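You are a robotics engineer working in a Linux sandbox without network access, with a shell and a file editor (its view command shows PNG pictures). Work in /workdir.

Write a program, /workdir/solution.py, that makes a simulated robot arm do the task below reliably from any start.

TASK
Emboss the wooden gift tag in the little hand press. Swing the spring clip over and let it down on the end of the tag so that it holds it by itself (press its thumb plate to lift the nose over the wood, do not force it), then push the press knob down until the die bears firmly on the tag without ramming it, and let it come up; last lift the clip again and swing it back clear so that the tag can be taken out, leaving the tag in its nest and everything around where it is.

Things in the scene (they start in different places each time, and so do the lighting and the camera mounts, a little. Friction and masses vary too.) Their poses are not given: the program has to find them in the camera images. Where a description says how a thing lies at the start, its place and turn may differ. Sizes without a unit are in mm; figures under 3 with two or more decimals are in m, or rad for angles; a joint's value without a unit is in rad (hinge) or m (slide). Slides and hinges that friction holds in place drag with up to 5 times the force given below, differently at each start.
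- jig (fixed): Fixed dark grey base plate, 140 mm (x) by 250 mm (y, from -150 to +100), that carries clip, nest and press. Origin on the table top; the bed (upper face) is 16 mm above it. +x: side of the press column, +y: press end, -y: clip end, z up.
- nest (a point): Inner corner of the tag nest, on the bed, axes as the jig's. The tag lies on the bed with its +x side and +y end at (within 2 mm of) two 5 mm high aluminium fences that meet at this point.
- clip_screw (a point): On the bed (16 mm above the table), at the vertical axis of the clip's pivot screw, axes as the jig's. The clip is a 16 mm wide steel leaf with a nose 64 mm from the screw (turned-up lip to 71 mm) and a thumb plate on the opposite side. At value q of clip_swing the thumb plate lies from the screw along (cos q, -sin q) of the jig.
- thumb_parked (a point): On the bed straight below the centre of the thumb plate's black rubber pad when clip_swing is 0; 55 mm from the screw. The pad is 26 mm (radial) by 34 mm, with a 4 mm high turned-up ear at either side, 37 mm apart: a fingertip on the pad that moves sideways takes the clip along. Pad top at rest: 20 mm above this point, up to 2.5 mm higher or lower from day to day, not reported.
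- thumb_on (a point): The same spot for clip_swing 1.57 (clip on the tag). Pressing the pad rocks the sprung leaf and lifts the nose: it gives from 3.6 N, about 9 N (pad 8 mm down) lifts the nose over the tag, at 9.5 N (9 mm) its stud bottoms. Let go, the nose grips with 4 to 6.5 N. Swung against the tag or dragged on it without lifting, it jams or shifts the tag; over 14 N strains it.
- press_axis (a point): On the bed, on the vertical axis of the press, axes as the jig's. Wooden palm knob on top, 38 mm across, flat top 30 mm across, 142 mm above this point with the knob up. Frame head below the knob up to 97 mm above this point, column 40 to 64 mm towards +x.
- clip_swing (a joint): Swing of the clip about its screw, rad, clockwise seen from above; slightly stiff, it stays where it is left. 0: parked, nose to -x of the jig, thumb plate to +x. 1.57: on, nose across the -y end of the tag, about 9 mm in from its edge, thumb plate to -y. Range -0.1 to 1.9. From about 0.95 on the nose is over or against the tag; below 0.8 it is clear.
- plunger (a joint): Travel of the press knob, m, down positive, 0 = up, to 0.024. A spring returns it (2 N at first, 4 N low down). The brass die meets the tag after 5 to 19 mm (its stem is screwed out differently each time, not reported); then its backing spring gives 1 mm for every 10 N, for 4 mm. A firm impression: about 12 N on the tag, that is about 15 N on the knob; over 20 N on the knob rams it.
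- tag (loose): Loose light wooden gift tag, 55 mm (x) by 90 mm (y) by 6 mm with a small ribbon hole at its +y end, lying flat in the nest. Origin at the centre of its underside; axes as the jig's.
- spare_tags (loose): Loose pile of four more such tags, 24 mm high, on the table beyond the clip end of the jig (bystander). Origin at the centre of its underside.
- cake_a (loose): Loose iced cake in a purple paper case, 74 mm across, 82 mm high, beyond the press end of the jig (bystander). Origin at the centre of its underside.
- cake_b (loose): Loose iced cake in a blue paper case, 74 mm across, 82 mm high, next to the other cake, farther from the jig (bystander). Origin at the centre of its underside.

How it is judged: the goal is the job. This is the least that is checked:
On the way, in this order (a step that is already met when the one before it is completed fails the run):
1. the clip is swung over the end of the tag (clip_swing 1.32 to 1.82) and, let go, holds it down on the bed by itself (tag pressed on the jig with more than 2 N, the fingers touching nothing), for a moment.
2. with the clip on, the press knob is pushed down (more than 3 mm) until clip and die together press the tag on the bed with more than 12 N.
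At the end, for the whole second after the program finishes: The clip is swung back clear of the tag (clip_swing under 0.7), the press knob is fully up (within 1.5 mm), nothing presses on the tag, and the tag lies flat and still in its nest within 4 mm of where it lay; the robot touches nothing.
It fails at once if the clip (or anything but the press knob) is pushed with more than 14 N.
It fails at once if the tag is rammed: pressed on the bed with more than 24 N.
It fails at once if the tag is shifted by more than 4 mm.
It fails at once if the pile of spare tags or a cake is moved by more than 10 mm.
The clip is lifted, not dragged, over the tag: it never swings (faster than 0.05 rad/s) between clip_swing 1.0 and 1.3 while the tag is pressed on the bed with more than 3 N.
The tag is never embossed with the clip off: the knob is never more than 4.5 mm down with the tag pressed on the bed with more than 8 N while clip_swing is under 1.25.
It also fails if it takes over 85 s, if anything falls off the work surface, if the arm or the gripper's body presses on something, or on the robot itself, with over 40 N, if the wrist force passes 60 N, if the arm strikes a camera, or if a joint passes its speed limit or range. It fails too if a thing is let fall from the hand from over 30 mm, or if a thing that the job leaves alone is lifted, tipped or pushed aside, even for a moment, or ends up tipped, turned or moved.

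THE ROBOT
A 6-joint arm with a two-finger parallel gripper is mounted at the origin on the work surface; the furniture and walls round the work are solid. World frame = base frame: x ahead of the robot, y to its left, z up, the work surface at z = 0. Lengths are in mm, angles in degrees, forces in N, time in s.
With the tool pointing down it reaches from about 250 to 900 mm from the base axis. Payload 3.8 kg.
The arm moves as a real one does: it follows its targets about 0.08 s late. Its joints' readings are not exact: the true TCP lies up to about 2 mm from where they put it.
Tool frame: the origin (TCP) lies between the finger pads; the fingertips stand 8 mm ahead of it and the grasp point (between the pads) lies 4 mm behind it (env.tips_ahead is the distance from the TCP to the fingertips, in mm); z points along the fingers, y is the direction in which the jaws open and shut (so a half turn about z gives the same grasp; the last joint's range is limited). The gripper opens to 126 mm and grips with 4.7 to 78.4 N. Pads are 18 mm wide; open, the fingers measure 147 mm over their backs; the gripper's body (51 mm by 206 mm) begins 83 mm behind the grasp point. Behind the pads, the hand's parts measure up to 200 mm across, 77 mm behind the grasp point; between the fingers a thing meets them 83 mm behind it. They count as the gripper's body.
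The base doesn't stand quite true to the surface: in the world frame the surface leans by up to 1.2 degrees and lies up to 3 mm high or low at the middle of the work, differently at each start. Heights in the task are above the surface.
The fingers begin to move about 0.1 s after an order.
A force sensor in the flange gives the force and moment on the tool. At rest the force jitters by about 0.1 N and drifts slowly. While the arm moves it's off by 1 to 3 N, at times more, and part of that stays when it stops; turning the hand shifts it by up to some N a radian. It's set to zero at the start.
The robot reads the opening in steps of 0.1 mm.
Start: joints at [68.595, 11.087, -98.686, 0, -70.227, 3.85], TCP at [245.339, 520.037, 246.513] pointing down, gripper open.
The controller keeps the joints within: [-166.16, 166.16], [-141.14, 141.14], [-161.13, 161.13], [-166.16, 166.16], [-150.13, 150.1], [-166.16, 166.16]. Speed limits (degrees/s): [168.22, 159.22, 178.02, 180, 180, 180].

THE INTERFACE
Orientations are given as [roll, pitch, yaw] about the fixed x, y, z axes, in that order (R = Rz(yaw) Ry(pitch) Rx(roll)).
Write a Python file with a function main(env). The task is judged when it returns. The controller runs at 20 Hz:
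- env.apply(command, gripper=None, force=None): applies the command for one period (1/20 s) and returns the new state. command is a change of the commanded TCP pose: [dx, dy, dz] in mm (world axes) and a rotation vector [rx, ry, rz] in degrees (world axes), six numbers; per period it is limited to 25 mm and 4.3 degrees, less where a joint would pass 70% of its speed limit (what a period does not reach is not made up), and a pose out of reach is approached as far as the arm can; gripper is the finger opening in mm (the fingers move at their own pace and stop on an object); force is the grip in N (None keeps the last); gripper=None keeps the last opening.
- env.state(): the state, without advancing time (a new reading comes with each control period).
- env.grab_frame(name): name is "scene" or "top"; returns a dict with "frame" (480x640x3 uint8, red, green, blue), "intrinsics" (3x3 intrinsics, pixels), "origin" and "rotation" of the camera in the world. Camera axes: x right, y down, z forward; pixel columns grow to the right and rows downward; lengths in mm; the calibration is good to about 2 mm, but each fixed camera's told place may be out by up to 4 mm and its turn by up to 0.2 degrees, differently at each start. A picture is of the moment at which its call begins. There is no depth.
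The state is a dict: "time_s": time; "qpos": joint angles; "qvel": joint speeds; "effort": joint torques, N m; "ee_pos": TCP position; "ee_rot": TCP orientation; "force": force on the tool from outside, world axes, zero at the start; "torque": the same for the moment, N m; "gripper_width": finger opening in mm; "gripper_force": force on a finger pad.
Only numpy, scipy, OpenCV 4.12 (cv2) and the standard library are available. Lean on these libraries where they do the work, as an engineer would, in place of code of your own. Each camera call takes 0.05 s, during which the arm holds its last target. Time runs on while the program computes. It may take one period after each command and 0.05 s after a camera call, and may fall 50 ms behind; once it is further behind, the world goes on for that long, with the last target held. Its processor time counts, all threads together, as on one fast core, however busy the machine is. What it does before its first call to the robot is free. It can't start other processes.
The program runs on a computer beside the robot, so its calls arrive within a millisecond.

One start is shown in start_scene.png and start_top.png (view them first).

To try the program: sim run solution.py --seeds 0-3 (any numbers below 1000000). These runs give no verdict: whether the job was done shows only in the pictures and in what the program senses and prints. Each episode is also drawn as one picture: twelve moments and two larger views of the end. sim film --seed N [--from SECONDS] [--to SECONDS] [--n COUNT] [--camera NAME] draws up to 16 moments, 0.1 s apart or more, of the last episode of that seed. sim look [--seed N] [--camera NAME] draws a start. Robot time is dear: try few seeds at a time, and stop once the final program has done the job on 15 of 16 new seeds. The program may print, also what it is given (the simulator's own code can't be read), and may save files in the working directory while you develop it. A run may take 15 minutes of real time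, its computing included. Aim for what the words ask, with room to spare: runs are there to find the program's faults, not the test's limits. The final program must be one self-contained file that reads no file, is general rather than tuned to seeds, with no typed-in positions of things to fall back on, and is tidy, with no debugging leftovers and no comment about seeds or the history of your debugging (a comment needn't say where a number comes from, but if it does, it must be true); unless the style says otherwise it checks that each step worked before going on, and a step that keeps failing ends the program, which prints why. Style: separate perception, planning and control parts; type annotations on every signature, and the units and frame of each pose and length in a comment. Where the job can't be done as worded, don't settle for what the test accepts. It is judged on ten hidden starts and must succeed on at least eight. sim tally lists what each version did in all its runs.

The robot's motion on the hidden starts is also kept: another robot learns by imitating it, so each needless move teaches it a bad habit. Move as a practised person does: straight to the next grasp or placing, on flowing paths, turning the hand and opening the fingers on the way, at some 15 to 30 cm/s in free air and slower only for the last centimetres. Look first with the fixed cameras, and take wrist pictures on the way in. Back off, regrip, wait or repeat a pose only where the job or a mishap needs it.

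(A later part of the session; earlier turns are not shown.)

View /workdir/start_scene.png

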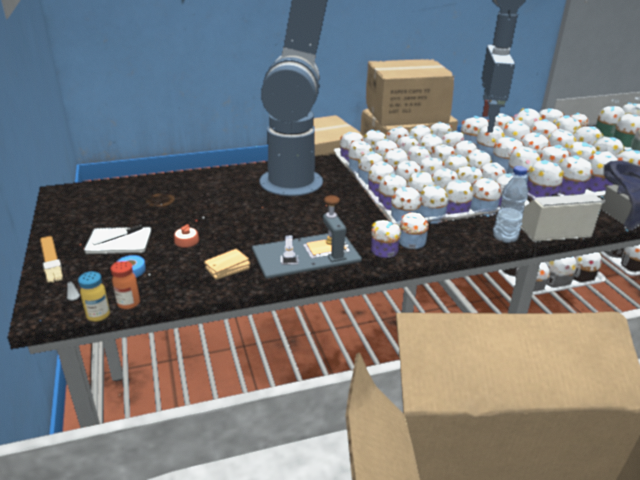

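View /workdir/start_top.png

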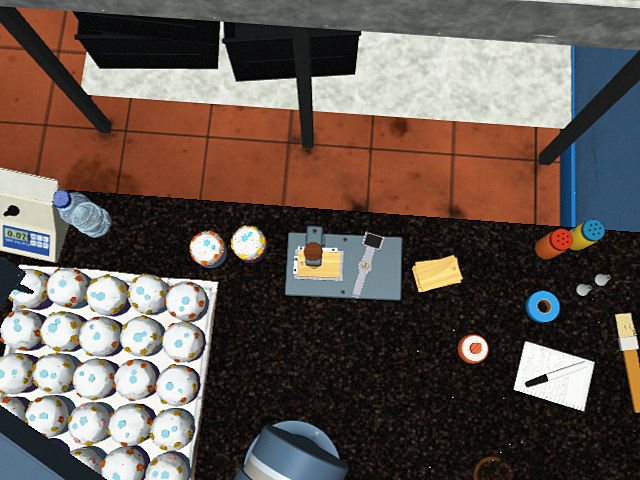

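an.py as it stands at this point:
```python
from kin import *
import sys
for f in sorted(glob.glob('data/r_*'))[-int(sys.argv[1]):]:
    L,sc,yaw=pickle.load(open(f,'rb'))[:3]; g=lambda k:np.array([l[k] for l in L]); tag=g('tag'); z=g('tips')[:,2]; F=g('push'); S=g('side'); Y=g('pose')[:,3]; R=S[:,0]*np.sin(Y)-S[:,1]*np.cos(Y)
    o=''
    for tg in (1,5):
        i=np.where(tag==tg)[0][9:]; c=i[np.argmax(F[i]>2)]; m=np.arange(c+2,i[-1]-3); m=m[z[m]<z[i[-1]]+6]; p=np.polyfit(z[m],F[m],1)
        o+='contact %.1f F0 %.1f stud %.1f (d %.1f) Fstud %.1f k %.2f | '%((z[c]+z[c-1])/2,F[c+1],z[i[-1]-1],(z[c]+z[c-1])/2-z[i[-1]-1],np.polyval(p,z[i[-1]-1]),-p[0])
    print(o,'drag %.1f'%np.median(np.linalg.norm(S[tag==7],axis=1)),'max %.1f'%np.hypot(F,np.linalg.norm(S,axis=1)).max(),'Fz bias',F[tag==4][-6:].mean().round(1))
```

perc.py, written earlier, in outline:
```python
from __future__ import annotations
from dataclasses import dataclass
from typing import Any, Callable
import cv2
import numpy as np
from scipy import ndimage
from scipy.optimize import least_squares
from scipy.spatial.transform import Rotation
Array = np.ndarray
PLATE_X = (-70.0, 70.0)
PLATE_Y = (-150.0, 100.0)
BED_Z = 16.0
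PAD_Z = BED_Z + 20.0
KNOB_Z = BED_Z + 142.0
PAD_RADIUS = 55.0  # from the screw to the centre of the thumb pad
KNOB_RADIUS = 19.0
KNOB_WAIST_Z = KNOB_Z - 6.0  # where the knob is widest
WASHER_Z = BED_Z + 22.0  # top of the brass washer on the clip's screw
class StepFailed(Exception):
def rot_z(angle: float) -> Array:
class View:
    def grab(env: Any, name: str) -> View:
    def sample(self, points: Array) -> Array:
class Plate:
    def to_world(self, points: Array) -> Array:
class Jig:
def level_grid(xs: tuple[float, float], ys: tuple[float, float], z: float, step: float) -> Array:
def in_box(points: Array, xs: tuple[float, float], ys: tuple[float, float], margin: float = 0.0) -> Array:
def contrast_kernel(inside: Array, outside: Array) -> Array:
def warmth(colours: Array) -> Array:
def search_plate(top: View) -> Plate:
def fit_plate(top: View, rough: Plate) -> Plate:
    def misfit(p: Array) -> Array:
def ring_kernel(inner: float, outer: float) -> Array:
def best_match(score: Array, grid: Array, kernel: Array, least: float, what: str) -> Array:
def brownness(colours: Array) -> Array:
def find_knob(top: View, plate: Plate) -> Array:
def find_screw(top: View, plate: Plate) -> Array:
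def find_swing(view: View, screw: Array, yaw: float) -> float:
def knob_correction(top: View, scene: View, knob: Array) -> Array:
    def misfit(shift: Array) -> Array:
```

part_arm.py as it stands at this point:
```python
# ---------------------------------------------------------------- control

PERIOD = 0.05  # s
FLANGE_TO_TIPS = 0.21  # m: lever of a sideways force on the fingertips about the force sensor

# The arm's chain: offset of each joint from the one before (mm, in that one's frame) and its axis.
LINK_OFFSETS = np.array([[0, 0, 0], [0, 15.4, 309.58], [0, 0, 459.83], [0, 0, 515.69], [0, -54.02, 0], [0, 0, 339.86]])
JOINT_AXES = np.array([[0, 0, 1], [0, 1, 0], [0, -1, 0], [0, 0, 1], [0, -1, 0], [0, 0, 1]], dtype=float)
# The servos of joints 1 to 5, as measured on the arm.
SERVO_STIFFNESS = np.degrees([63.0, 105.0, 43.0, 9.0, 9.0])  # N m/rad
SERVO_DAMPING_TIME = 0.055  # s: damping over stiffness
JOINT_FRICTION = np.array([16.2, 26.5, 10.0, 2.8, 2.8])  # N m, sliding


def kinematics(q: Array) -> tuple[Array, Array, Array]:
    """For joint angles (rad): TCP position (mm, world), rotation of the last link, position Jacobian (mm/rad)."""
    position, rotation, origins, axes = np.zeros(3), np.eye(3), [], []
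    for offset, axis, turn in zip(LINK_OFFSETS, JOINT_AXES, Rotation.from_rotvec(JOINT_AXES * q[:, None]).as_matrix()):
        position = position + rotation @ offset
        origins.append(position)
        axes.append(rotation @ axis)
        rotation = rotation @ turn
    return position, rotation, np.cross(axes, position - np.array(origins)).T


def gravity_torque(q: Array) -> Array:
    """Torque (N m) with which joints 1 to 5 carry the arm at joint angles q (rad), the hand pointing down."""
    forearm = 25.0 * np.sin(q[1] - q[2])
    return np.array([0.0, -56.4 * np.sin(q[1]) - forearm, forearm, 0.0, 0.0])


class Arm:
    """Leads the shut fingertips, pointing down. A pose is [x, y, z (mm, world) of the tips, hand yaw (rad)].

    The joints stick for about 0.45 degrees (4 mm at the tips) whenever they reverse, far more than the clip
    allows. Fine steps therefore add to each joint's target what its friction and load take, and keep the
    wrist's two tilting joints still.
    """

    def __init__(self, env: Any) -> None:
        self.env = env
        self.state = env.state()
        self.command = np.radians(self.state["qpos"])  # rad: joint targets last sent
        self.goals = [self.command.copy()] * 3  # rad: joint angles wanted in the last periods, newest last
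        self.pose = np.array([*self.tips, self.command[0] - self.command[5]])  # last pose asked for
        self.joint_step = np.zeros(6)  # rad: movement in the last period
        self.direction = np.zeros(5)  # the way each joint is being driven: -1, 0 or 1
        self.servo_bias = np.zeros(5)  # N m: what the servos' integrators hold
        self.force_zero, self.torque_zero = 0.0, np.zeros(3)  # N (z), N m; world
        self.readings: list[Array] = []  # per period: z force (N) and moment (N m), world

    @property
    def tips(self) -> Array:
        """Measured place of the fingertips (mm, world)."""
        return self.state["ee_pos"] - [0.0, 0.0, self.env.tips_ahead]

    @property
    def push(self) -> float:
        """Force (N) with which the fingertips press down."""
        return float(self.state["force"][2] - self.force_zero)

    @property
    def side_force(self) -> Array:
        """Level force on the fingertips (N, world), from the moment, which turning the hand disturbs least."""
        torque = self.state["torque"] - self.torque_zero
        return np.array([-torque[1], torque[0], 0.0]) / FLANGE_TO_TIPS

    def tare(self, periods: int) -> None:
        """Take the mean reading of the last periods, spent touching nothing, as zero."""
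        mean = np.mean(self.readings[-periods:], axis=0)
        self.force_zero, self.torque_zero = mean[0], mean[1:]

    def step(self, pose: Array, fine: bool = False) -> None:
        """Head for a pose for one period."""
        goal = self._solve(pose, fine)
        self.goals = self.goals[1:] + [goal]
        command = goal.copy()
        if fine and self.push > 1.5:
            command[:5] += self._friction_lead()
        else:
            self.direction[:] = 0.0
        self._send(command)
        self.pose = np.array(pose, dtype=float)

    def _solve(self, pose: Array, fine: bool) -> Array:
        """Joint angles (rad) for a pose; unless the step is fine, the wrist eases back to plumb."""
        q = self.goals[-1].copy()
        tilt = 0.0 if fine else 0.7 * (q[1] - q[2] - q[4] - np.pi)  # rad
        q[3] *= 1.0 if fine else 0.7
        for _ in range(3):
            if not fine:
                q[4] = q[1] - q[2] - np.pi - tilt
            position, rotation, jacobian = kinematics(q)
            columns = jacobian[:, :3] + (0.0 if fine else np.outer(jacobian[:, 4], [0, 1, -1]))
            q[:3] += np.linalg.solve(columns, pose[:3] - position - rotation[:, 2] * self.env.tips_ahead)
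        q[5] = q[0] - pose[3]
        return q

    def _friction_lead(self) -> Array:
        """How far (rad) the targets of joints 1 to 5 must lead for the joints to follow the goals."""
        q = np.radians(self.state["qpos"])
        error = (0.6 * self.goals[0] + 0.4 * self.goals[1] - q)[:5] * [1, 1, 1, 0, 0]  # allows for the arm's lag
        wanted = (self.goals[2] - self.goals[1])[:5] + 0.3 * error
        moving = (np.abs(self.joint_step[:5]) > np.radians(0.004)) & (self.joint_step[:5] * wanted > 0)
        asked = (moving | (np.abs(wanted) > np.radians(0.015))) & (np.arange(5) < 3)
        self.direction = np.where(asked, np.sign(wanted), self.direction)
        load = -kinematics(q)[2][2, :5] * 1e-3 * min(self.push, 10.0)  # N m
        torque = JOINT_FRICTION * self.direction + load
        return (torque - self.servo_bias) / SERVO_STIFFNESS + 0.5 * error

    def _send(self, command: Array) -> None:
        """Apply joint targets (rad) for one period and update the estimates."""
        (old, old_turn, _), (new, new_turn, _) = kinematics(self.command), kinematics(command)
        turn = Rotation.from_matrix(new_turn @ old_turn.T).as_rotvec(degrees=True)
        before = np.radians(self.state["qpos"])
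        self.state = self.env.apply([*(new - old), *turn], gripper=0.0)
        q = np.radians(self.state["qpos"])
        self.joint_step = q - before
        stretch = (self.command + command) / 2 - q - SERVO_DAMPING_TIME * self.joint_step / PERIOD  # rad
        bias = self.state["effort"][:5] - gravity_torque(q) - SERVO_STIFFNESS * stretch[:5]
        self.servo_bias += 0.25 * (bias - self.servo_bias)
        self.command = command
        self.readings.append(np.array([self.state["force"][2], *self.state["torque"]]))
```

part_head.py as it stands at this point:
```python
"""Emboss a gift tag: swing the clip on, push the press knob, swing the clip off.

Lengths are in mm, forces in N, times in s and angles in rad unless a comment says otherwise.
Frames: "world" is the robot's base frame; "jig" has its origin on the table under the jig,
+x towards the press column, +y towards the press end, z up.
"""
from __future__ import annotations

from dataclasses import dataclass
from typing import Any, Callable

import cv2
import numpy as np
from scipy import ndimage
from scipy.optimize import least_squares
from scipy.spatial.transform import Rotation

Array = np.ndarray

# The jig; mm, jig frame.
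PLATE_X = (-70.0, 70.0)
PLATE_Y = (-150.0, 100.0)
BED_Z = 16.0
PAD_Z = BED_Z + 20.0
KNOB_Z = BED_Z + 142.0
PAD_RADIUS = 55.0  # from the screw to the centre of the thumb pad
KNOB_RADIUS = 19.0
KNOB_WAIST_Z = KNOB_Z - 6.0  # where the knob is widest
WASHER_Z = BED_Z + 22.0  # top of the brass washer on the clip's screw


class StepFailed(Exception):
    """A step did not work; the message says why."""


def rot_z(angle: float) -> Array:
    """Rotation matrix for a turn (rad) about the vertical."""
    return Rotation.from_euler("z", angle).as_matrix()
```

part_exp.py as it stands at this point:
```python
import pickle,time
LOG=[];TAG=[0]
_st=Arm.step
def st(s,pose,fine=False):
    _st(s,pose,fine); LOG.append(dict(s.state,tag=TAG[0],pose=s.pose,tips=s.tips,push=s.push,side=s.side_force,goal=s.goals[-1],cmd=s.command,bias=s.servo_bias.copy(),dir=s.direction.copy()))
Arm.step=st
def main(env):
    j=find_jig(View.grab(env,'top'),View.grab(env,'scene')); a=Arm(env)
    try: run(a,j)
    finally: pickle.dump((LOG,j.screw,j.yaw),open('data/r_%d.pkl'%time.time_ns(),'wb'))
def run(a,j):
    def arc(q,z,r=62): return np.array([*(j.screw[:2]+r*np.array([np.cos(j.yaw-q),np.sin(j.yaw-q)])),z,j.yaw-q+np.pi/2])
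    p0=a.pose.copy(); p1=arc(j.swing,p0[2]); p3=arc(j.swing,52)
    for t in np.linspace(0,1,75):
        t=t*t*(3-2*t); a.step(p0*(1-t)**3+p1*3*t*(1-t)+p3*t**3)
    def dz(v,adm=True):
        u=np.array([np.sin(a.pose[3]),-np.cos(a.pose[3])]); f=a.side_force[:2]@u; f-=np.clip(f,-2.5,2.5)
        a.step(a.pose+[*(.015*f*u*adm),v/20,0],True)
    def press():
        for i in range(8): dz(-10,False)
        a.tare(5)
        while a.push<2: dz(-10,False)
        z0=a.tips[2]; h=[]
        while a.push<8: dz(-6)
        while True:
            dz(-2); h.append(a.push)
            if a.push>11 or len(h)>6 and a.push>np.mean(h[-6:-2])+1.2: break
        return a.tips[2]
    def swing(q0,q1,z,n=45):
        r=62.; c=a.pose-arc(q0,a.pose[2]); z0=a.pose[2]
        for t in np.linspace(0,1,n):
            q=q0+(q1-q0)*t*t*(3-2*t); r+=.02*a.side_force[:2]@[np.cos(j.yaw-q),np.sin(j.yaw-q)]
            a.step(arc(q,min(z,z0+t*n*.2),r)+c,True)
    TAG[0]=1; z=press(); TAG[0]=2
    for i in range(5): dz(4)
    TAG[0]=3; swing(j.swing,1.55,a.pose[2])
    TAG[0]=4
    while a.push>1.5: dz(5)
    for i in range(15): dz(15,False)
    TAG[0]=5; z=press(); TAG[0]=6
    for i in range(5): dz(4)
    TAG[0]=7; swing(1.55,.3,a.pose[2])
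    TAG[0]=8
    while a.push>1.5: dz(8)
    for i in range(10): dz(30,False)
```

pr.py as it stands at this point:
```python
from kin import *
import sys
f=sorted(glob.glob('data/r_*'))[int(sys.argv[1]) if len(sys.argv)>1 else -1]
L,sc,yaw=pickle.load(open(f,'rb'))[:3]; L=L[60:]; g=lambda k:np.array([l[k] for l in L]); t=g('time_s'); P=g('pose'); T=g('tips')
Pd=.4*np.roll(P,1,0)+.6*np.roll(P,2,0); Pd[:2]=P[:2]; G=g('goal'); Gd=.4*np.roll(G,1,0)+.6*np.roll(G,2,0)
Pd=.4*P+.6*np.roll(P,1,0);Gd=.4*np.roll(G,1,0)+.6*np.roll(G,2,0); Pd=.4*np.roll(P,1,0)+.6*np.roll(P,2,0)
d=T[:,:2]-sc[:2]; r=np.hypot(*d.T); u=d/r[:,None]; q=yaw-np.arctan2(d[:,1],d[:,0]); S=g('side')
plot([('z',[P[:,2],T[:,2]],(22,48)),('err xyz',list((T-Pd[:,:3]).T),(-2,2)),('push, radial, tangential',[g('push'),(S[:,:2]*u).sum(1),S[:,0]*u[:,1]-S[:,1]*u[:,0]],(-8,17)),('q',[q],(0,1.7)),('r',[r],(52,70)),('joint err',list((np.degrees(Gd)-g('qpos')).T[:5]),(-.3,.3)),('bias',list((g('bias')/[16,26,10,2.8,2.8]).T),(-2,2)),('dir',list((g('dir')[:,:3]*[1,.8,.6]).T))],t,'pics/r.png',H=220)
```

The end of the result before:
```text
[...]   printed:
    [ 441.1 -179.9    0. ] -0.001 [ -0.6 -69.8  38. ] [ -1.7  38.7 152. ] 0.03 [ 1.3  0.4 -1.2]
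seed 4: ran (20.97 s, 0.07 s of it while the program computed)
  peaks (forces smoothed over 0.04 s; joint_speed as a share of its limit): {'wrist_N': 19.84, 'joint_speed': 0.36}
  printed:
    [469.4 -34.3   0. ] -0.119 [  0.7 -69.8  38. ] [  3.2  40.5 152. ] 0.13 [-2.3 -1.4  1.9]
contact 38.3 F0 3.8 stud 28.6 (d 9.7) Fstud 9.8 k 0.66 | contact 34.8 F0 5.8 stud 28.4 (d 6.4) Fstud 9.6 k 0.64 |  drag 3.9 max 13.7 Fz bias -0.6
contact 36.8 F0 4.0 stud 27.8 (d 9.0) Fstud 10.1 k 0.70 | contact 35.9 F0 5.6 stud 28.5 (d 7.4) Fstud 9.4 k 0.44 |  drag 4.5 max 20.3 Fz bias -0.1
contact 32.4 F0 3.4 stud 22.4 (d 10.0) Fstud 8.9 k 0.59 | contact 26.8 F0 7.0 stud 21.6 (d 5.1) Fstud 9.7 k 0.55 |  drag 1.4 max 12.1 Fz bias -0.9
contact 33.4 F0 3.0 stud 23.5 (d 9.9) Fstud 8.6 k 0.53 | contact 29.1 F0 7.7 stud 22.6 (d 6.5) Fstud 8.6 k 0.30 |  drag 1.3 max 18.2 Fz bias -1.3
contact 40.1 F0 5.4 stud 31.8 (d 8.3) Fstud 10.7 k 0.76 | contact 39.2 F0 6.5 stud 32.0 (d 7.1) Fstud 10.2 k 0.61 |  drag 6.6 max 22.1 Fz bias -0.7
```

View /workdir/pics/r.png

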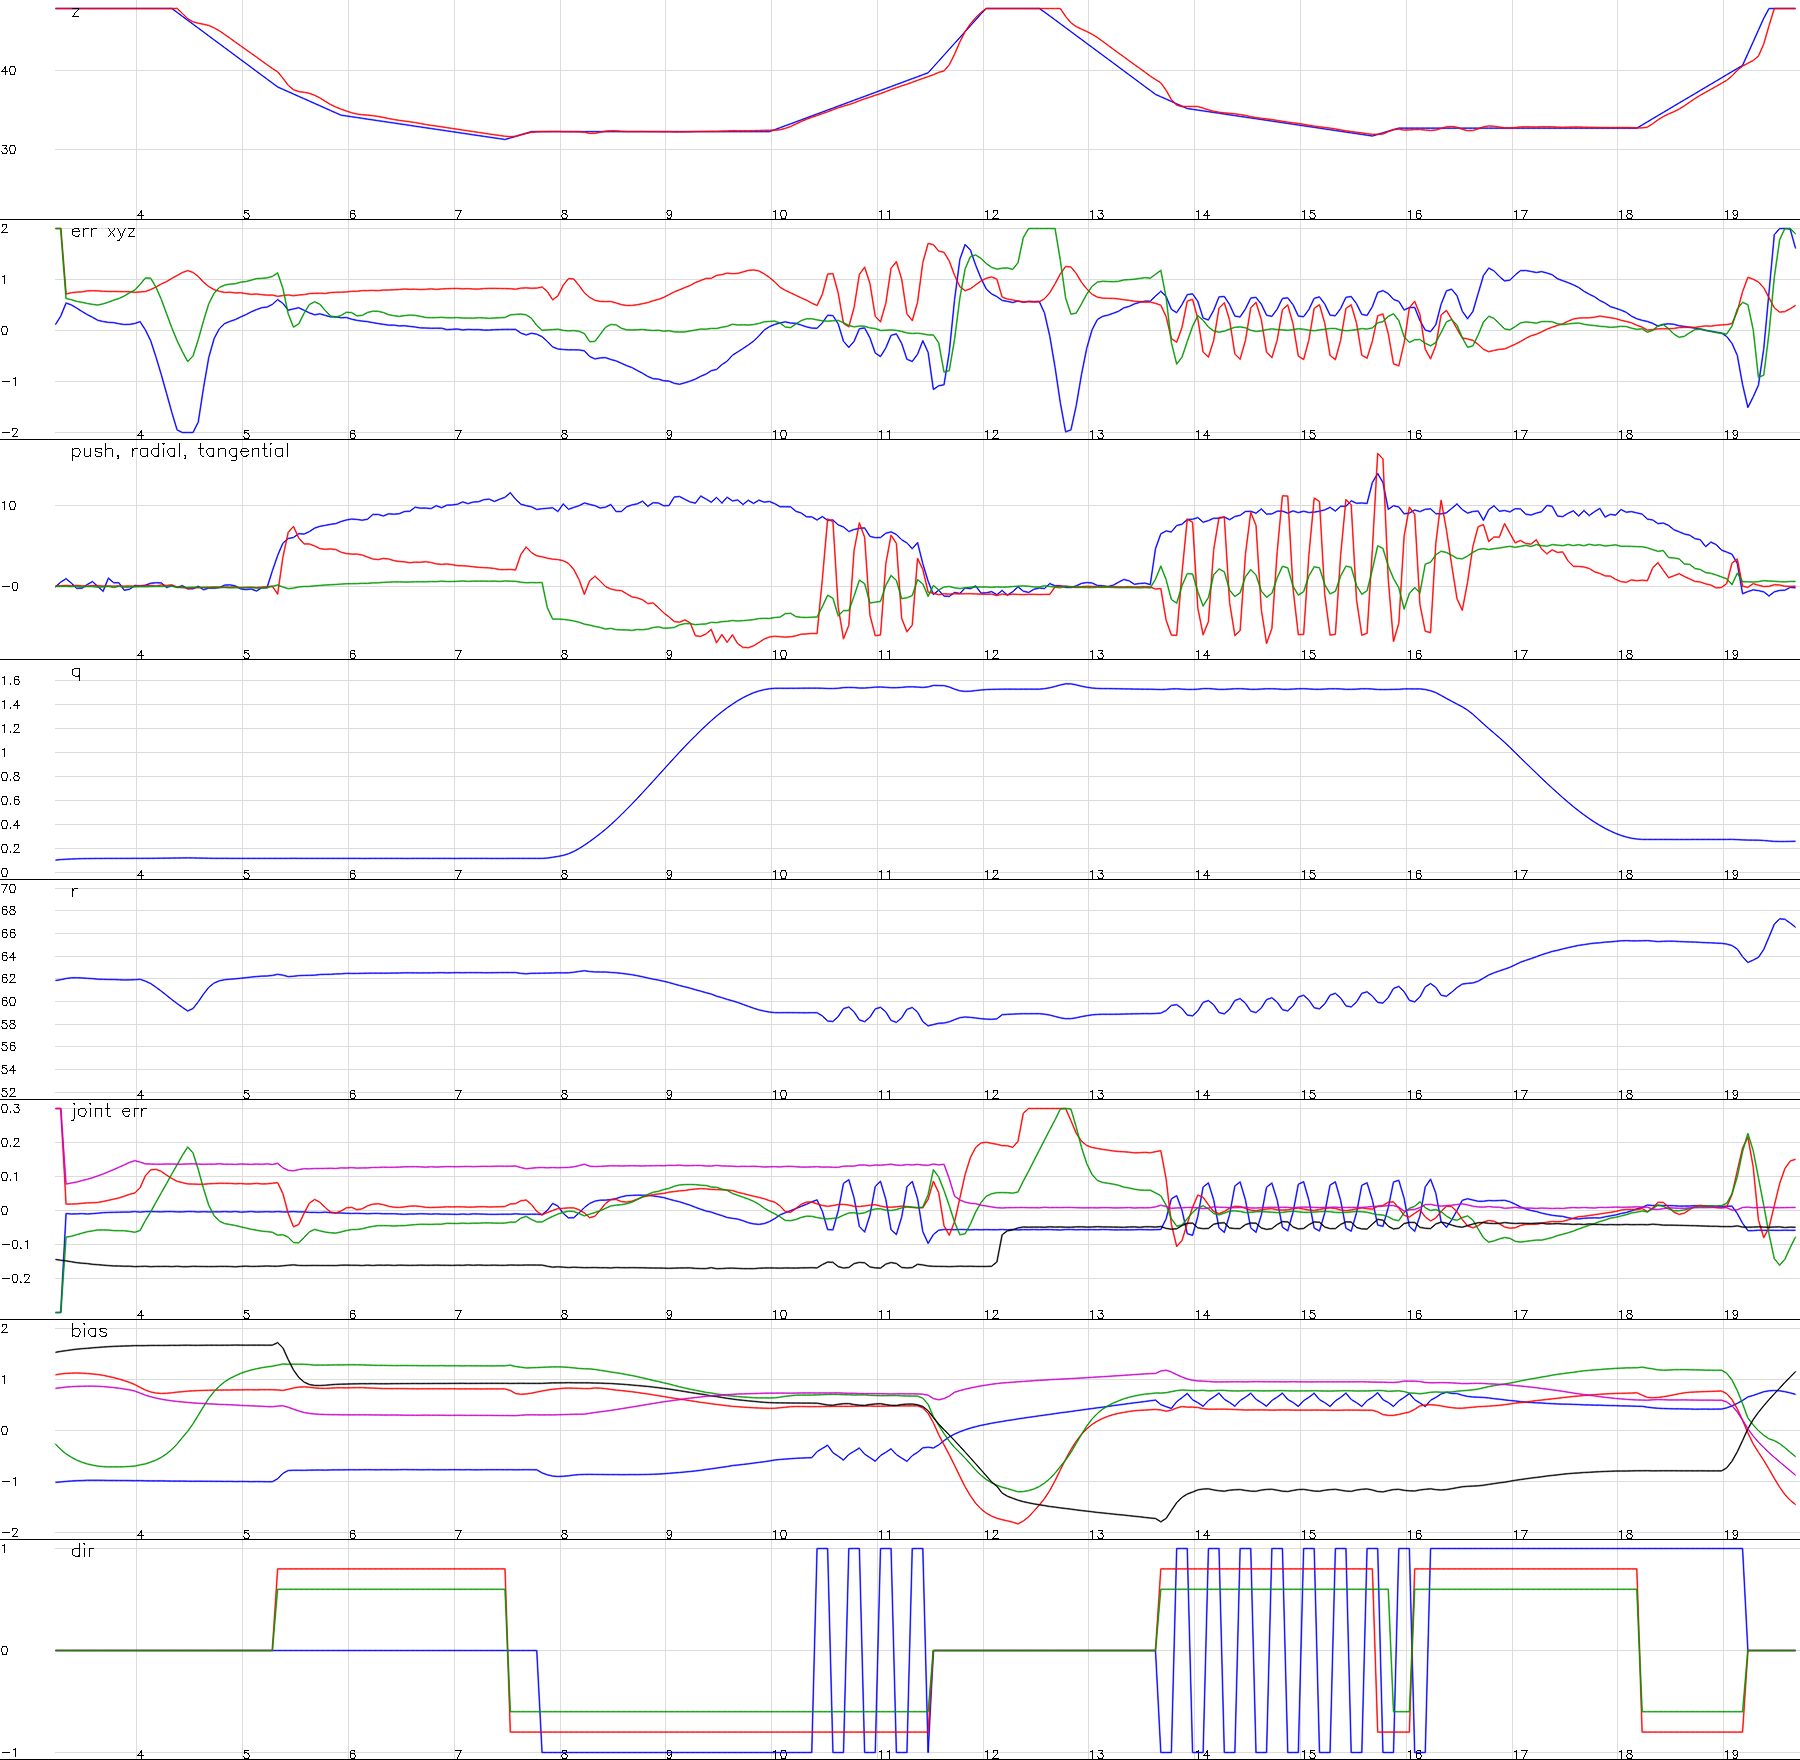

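```bash
cd /workdir; python3 - <<'E'
s=open('part_arm.py').read()
s=s.replace("""        self.command = np.radians(self.state["qpos"])  # rad: joint targets last sent
""","""        self.command = START_JOINTS.copy()  # rad: joint targets last sent
""")
s=s.replace("# The servos of","START_JOINTS = np.radians([68.595, 11.087, -98.686, 0.0, -70.227, 3.85])  # the controller's first targets\n# The servos of")
s=s.replace("        self.servo_bias = np.zeros(5)","        self.lead = np.zeros(5)  # rad: how far the targets are set ahead of the goals\n        self.servo_bias = np.zeros(5)")
a=s.index("    def tare("); b=s.index("    def _solve")
s=s[:a]+'''    def tare(self) -> None:
        """Take what was read in the last half second, spent touching nothing, as zero."""
        level = np.median(self.readings[-10:-1], axis=0)
        self.force_zero, self.torque_zero = level[0], level[1:]

    def step(self, pose: Array, mode: Mode) -> None:
        """Head for a pose for one period."""
        goal = self._solve(pose, hold_wrist=mode is not Mode.TRAVEL)
        self.goals = self.goals[1:] + [goal]
        if mode is Mode.TOUCH:
            self.lead += 0.5 * (self._friction_lead() - self.lead)  # a sudden change would kick the joint
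        else:
            self.lead *= 0.8  # in free air the servos' integrators take over
            self.direction[:] = 0.0
        self._send(goal + np.append(self.lead, 0.0))
        self.pose = np.array(pose, dtype=float)

    def follow(self, poses: Array) -> None:
        """Run through free air, one pose a period."""
        for pose in poses:
            self.step(pose, Mode.TRAVEL)

'''+s[b:]
s=s.replace("pose: Array, fine: bool) ->","pose: Array, hold_wrist: bool) ->").replace("unless the step is fine, the wrist eases","unless it is held, the wrist eases").replace("if fine else","if hold_wrist else").replace("if not fine:","if not hold_wrist:")
s=s.replace("""    allows. Fine steps therefore add to each joint's target what its friction and load take, and keep the
    wrist's two tilting joints still.""","""    allows. In contact each joint's target therefore leads by what its friction and load take.""")
s=s.replace("class Arm:",'''class Mode(Enum):
    """How the arm takes a step."""

    TRAVEL = auto()  # free air, hand kept plumb
    NEAR = auto()  # about to touch: the wrist's tilting joints keep still, so that they cannot stick and slip
    TOUCH = auto()  # as NEAR, and the friction of the other joints is compensated


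class Arm:''')
s=s.replace("PERIOD = 0.05  # s\n","").replace("np.radians(0.015)","np.radians(0.012)")
open('part_arm.py','w').write(s)
s=open('part_head.py').read()
s=s.replace("from typing import Any, Callable","from enum import Enum, auto\nfrom typing import Any").replace("Array = np.ndarray\n","Array = np.ndarray\n\nPERIOD = 0.05  # s, of the controller\n")
open('part_head.py','w').write(s)
E
cat > part_plan.py <<'E'
# ---------------------------------------------------------------- planning
# A pose is [x, y, z (mm, world) of the shut fingertips, hand yaw (rad, about world z)], the hand pointing down.

SWING_ON, SWING_CLEAR = 1.57, 0.3  # rad, clip_swing
TIP_RADIUS = 62.0  # mm from the screw: the inner edge of the tips, which bears, is then on the pad's centre
TRAVEL_SPEED, TOUCH_SPEED = 280.0, 15.0  # mm/s
TRAVEL_ACCELERATION = 700.0  # mm/s^2
SWING_RATE = 0.5  # rad/s, mean
OVER_KNOB = 55.0  # mm: height above the knob's top towards which hops arch


@dataclass
class ClipArc:
    """The way of the fingertips round the clip's screw; the swing corrects it by feel."""

    centre: Array  # mm, world (x, y)
    jig_yaw: float  # rad, about world z
    hand_yaw: float  # rad, about world z, for clip_swing 0: jaws in line with the leaf
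    swing: float  # rad, clip_swing now
    radius: float = TIP_RADIUS  # mm
    drift: float = 0.0  # mm of radius per rad of swing

    @staticmethod
    def plan(jig: Jig, present_yaw: float) -> ClipArc:
        """Of the two ways of turning the hand, take the one nearer to its present yaw (rad) at mid swing."""
        yaw = jig.yaw + np.pi / 2
        yaw += np.pi * np.round((present_yaw - (yaw - SWING_ON / 2)) / np.pi)
        return ClipArc(jig.screw[:2], jig.yaw, yaw, jig.swing)

    @property
    def outward(self) -> Array:
        """Unit vector (world) from the screw to the pad."""
        return rot_z(self.jig_yaw - self.swing)[:, 0]

    def pose(self, z: float) -> Array:
        """Pose over the pad with the tips at height z (mm, world)."""
        return np.array([*(self.centre + self.radius * self.outward[:2]), z, self.hand_yaw - self.swing])


def ease(t: Array) -> Array:
    """Smooth rise from 0 to 1 as t goes from 0 to 1."""
    return t * t * (3.0 - 2.0 * t)


def timed_curve(controls: Array, yaws: tuple[float, float], speeds: tuple[float, float]) -> Array:
    """One pose a period along a Bezier curve (control points in mm, world), given the yaw (rad) and the speed
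    (mm/s) at its two ends."""
    points = BPoly(controls[:, None], [0.0, 1.0])(np.linspace(0.0, 1.0, 400))
    lengths = np.linalg.norm(np.diff(points, axis=0), axis=1)
    way = np.append(0.0, np.cumsum(lengths))  # mm
    speed = np.sqrt(np.minimum(speeds[0] ** 2 + 2 * TRAVEL_ACCELERATION * way,
                               speeds[1] ** 2 + 2 * TRAVEL_ACCELERATION * (way[-1] - way))).clip(max=TRAVEL_SPEED)
    times = np.append(0.0, np.cumsum(2 * lengths / (speed[1:] + speed[:-1])))
    ticks = np.linspace(0.0, times[-1], int(np.ceil(times[-1] / PERIOD)) + 1)[1:]
    yaw = yaws[0] + (yaws[1] - yaws[0]) * ease(way / way[-1])
    return interp1d(times, np.column_stack([points, yaw]), axis=0)(ticks)


def hop(start: Array, end: Array, knob_z: float, rising: float) -> Array:
    """Poses from start to end, arching over the press (its top at knob_z, mm, world) and arriving straight down
    at touching speed; rising is the upward speed (mm/s) at the start."""
    top = max(knob_z + OVER_KNOB, start[2])
    over_start, over_end = [*start[:2], top], [*end[:2], top]
    leaving = [over_start] * (2 if start[2] < knob_z - 40.0 else 1) if start[2] < top else []
    arriving = [over_end] * (2 if end[2] < knob_z - 40.0 else 1)
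    return timed_curve(np.array([start[:3], *leaving, *arriving, end[:3]]), (start[3], end[3]), (rising, TOUCH_SPEED))


def rise(start: Array, height: float, rising: float) -> Array:
    """Poses straight up from start by a height (mm), from an upward speed (mm/s) to rest."""
    return timed_curve(np.array([start[:3], start[:3] + [0.0, 0.0, height]]), (start[3], start[3]), (rising, 0.0))


E
sed -i 's/^from scipy.optimize/from scipy.interpolate import BPoly, interp1d\nfrom scipy.optimize/' part_head.py
cat > part_task.py <<'E'
# ---------------------------------------------------------------- control: the steps of the job

TOUCH_FORCE = 1.4  # N
LIFT_PRODUCT = 68.0  # N mm: force times travel at 8 mm down on the pad's centre; the same wherever the tips bear
CLIP_FORCE_LIMIT = 11.5  # N
PRESS_FORCE = 15.0  # N on the knob
LEAVING_SPEED = 25.0  # mm/s
ATTEMPTS = 3


def press_step(arm: Arm, speed: float, give: Array) -> None:
    """One period in contact, going up at a speed (mm/s; negative: down) and yielding to a side force along the
    directions that the matrix give (world) lets through."""
    side = give @ arm.side_force
    excess = side * max(0.0, 1.0 - 2.0 / (np.linalg.norm(side) + 1e-6))  # N
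    arm.step(arm.pose + np.append(0.015 * excess + [0.0, 0.0, speed * PERIOD], 0.0), Mode.TOUCH)


def land(arm: Arm, lowest: float, what: str) -> float:
    """Go down until the tips touch, no farther than z = lowest; return the height of the touch (mm, world)."""
    arm.tare()
    while arm.pose[2] > lowest:
        before = arm.tips[2]
        arm.step(arm.pose - [0.0, 0.0, TOUCH_SPEED * PERIOD, 0.0], Mode.NEAR)
        if arm.push < TOUCH_FORCE:
            arm.tare()
            continue
        touch = (before + arm.tips[2]) / 2
        arm.step(arm.pose - [0.0, 0.0, TOUCH_SPEED * PERIOD / 2, 0.0], Mode.NEAR)
        if arm.push > TOUCH_FORCE:
            return touch
    raise StepFailed(f"the fingertips did not meet the {what}")


def let_up(arm: Arm, give: Array) -> float:
    """Rise until the tips are free; return the height (mm, world) at which they came free."""
    start, speed, free = arm.pose[2], 0.0, 0
    while free < 2 and arm.pose[2] < start + 30.0:
        speed = min(speed + 4.0, LEAVING_SPEED)
        before = arm.push
        press_step(arm, speed, give)
        free = free + 1 if arm.push < 1.0 else 0
    return float(arm.tips[2])


class ClipWork:
    """Lifts and swings the clip by its thumb pad, and remembers what it has felt of it."""

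    def __init__(self, arm: Arm, jig: Jig) -> None:
        self.arm, self.jig = arm, jig
        self.arc = ClipArc.plan(jig, arm.pose[3])
        self.hover_z = jig.screw[2] + 13.0  # mm, world: safely above the pad
        self.lift_force: float | None = None  # N that hold the nose up

    @property
    def give(self) -> Array:
        return np.outer(self.arc.outward, self.arc.outward)

    def move(self, target: float, rising: float) -> None:
        arm = self.arm
        arm.follow(hop(arm.pose, self.arc.pose(self.hover_z), self.jig.knob[2], rising))
        touch = land(arm, self.jig.screw[2] - 15.0, "thumb pad")
        self.hover_z = touch + 6.0
        self.lift_nose(touch)
        self.swing(target)
        let_up(arm, self.give)

    def lift_nose(self, touch: float) -> None:
        arm = self.arm
        depths, forces = [], []
        while True:
            depths.append(touch - arm.tips[2])
            forces.append(arm.push)
            if arm.push > CLIP_FORCE_LIMIT or depths[-1] > 12.0:
                raise StepFailed("what the fingertips pressed did not give like the clip's thumb plate")
            depth = touch - arm.pose[2]
            force = float(np.mean(forces[-8:]) + 0.65 * (depth - np.mean(depths[-8:])))
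            if self.lift_force is None:
                to_go = (LIFT_PRODUCT - force * depth) / 13.5
            else:
                to_go = (self.lift_force - force) / 0.65
            if to_go < 0.1:
                break
            press_step(arm, -np.clip(5.0 * to_go, 3.0, 10.0), self.give)
        self.lift_force = self.lift_force or force

    def swing(self, target: float) -> None:
        arm, arc = self.arm, self.arc
        arc.radius = float(np.linalg.norm(arm.pose[:2] - arc.centre))
        z, usual = arm.pose[2], self.lift_force
        periods = max(10, round(abs(target - arc.swing) / SWING_RATE / PERIOD))
        for swing in arc.swing + (target - arc.swing) * ease(np.linspace(0.0, 1.0, periods + 1)[1:]):
            turn, pull = swing - arc.swing, float(arm.side_force @ arc.outward)
            arc.drift += 3.0 * pull * turn
            arc.radius += 0.02 * pull + arc.drift * turn
            arc.swing = swing
            z += 0.1 * max(0.0, arm.push - usual - 1.2)
            usual += 0.08 * (arm.push - usual)
            arm.step(arc.pose(z), Mode.TOUCH)
            if arm.push < 3.0:
                raise StepFailed("the fingertips lost the thumb pad")


def emboss(arm: Arm, jig: Jig) -> None:
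    give = np.eye(3)
    touch = land(arm, jig.knob[2] - 15.0, "press knob")
    while arm.push < 6.0:
        if arm.tips[2] < touch - 23.0:
            raise StepFailed("the die did not meet the tag")
        press_step(arm, -9.0, give)
    firm = 0
    for _ in range(60):
        press_step(arm, -np.clip(0.3 * (PRESS_FORCE - arm.push), 0.0, 1.5), give)
        firm += arm.push > PRESS_FORCE - 0.7
        if firm >= 6:
            break
    let_up(arm, give)


def main(env: Any) -> None:
    jig = find_jig(View.grab(env, "top"), View.grab(env, "scene"))
    arm = Arm(env)
    clip = ClipWork(arm, jig)
    clip.move(SWING_ON, 0.0)
    arm.follow(hop(arm.pose, np.array([*jig.knob[:2], jig.knob[2] + 11.0, arm.pose[3]]), jig.knob[2], LEAVING_SPEED))
    SHOTS.append([View.grab(env, n).__dict__ for n in ("top", "scene")])
    emboss(arm, jig)
    clip.move(SWING_CLEAR, LEAVING_SPEED)
    arm.follow(rise(arm.pose, 70.0, LEAVING_SPEED))
    SHOTS.append([View.grab(env, n).__dict__ for n in ("top", "scene")])
E
cat > part_log.py <<'E'

import pickle,time,sys
LOG=[];SHOTS=[];JIG=[]
_st=Arm.step
def st(s,pose,mode):
    _st(s,pose,mode); f=sys._getframe(1); n=f.f_code.co_name
    if n=='press_step': n=f.f_back.f_code.co_name
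    LOG.append(dict(s.state,tag=n,pose=s.pose,tips=s.tips,push=s.push,side=s.side_force,goal=s.goals[-1],cmd=s.command,bias=s.servo_bias.copy(),dir=s.direction.copy()))
Arm.step=st
_fj=find_jig
def find_jig(a,b):
    JIG.append(_fj(a,b)); SHOTS.append([a.__dict__,b.__dict__]); return JIG[-1]
_main=main
def main(env):
    try: _main(env)
    finally: pickle.dump((LOG,JIG[0].screw,JIG[0].yaw,JIG[0].__dict__,[[dict(v,image=v['image'].astype('u1')) for v in p] for p in SHOTS]),open('data/r_%d.pkl'%time.time_ns(),'wb'))
E
cat part_head.py part_perc.py part_plan.py part_arm.py part_task.py part_log.py > dev.py; sim run dev.py --seeds 4
sed -i "s/(22,48)/(18,48)/; s/('r',\[r\],(52,70))/('r',[r],(52,72))/" pr.py; python3 pr.py
```

View /workdir/pics/r.png

```text
seed 4: ran (20.67 s, 0.07 s of it while the program computed)
  peaks (forces smoothed over 0.04 s; joint_speed as a share of its limit): {'wrist_N': 14.79, 'joint_speed': 0.24}
  printed:
    clip's screw 79.58 press knob 0.87 pad 136.0 press knob 37.23 [ 6.16840957 -4.56307345]
    [469.4 -34.3   0. ] -0.119 [  0.7 -69.8  38. ] [  3.2  40.5 152. ] 0.13 [-2.3 -1.4  1.9]
seed 4 drawn, picture: /workdir/pics/film_19_4.png
1 run
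```

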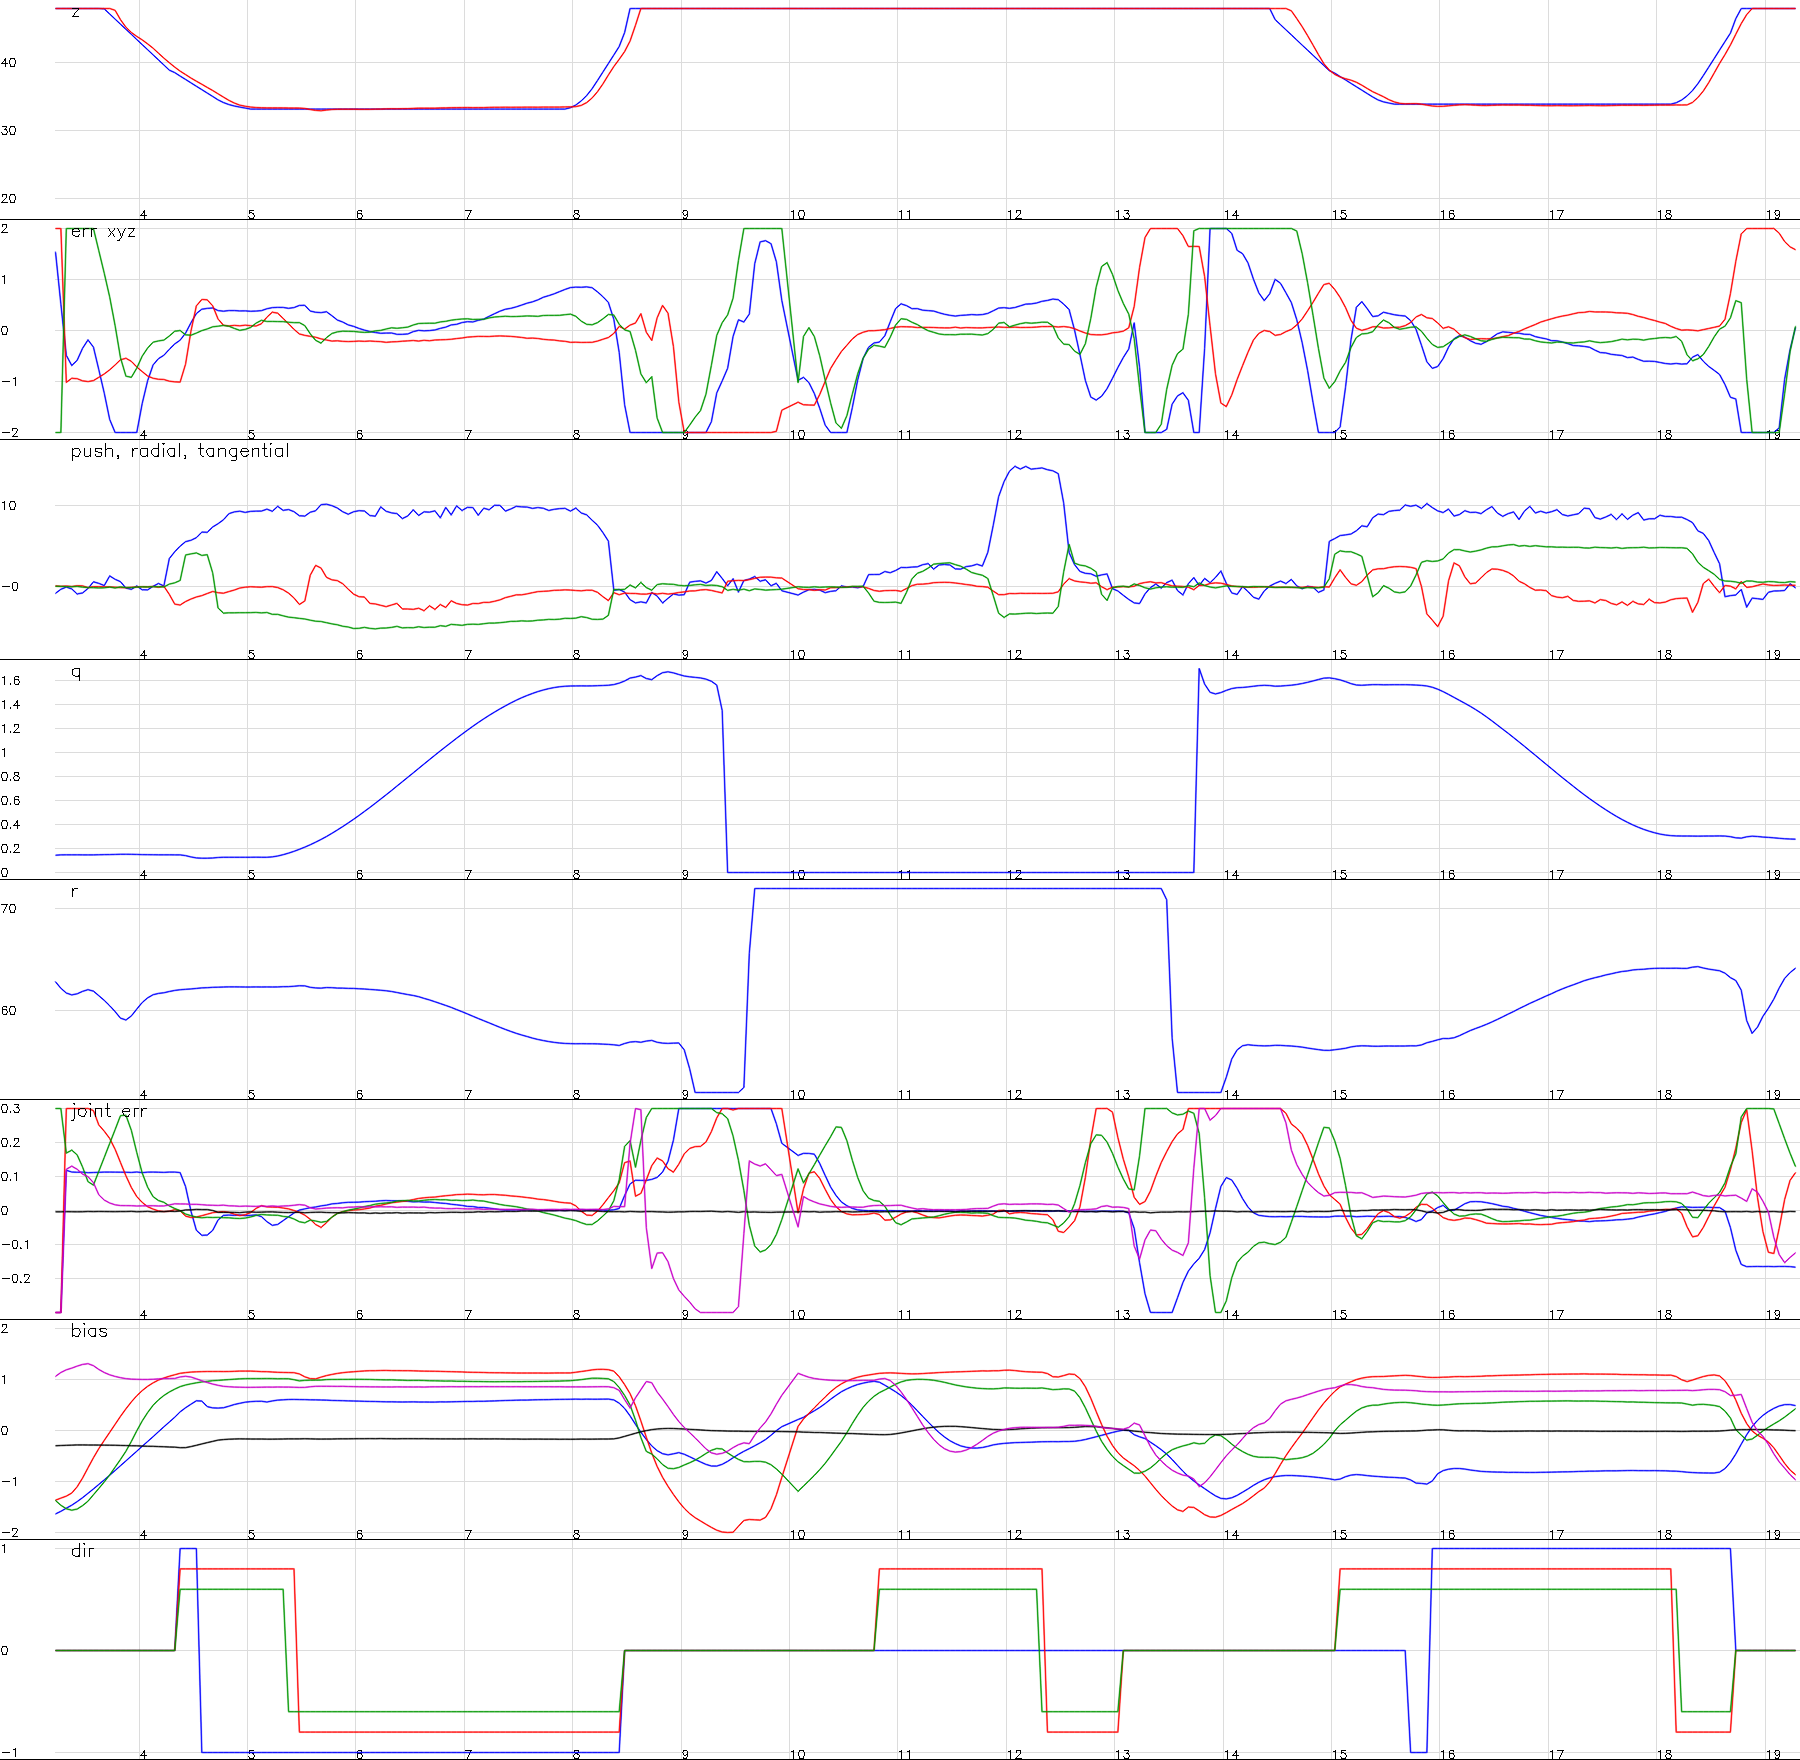

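```bash
cd /workdir; cat > sh.py <<'E'
import pickle,glob,sys
from perc import *
rows=[]
for f in sorted(glob.glob('data/r_*'))[-int(sys.argv[1]):]:
    L,sc,yaw,j,S=pickle.load(open(f,'rb')); pl=Plate(np.array([*sc[:2],0]),yaw)
    rows.append(np.hstack([View(**dict(v,image=v['image'].astype('f4'))).sample(pl.to_world(level_grid((-95,95),(-90,190),30,.9)))[::-1,::-1] for p in S for v in p]))
    print([np.round(l['ee_rot'],1) for l in L[100:160:25]])
cv2.imwrite('pics/z.png',np.vstack(rows).clip(0,255).astype('u1')[...,::-1])
E
python3 sh.py 1
```

View /workdir/pics/film_19_4.png

View /workdir/pics/z.png

```text
[array([-178.4,    0.2,   75.5]), array([-178.4,    1.3,   38. ]), array([-179.4,    3.2,   -4.4])]
```

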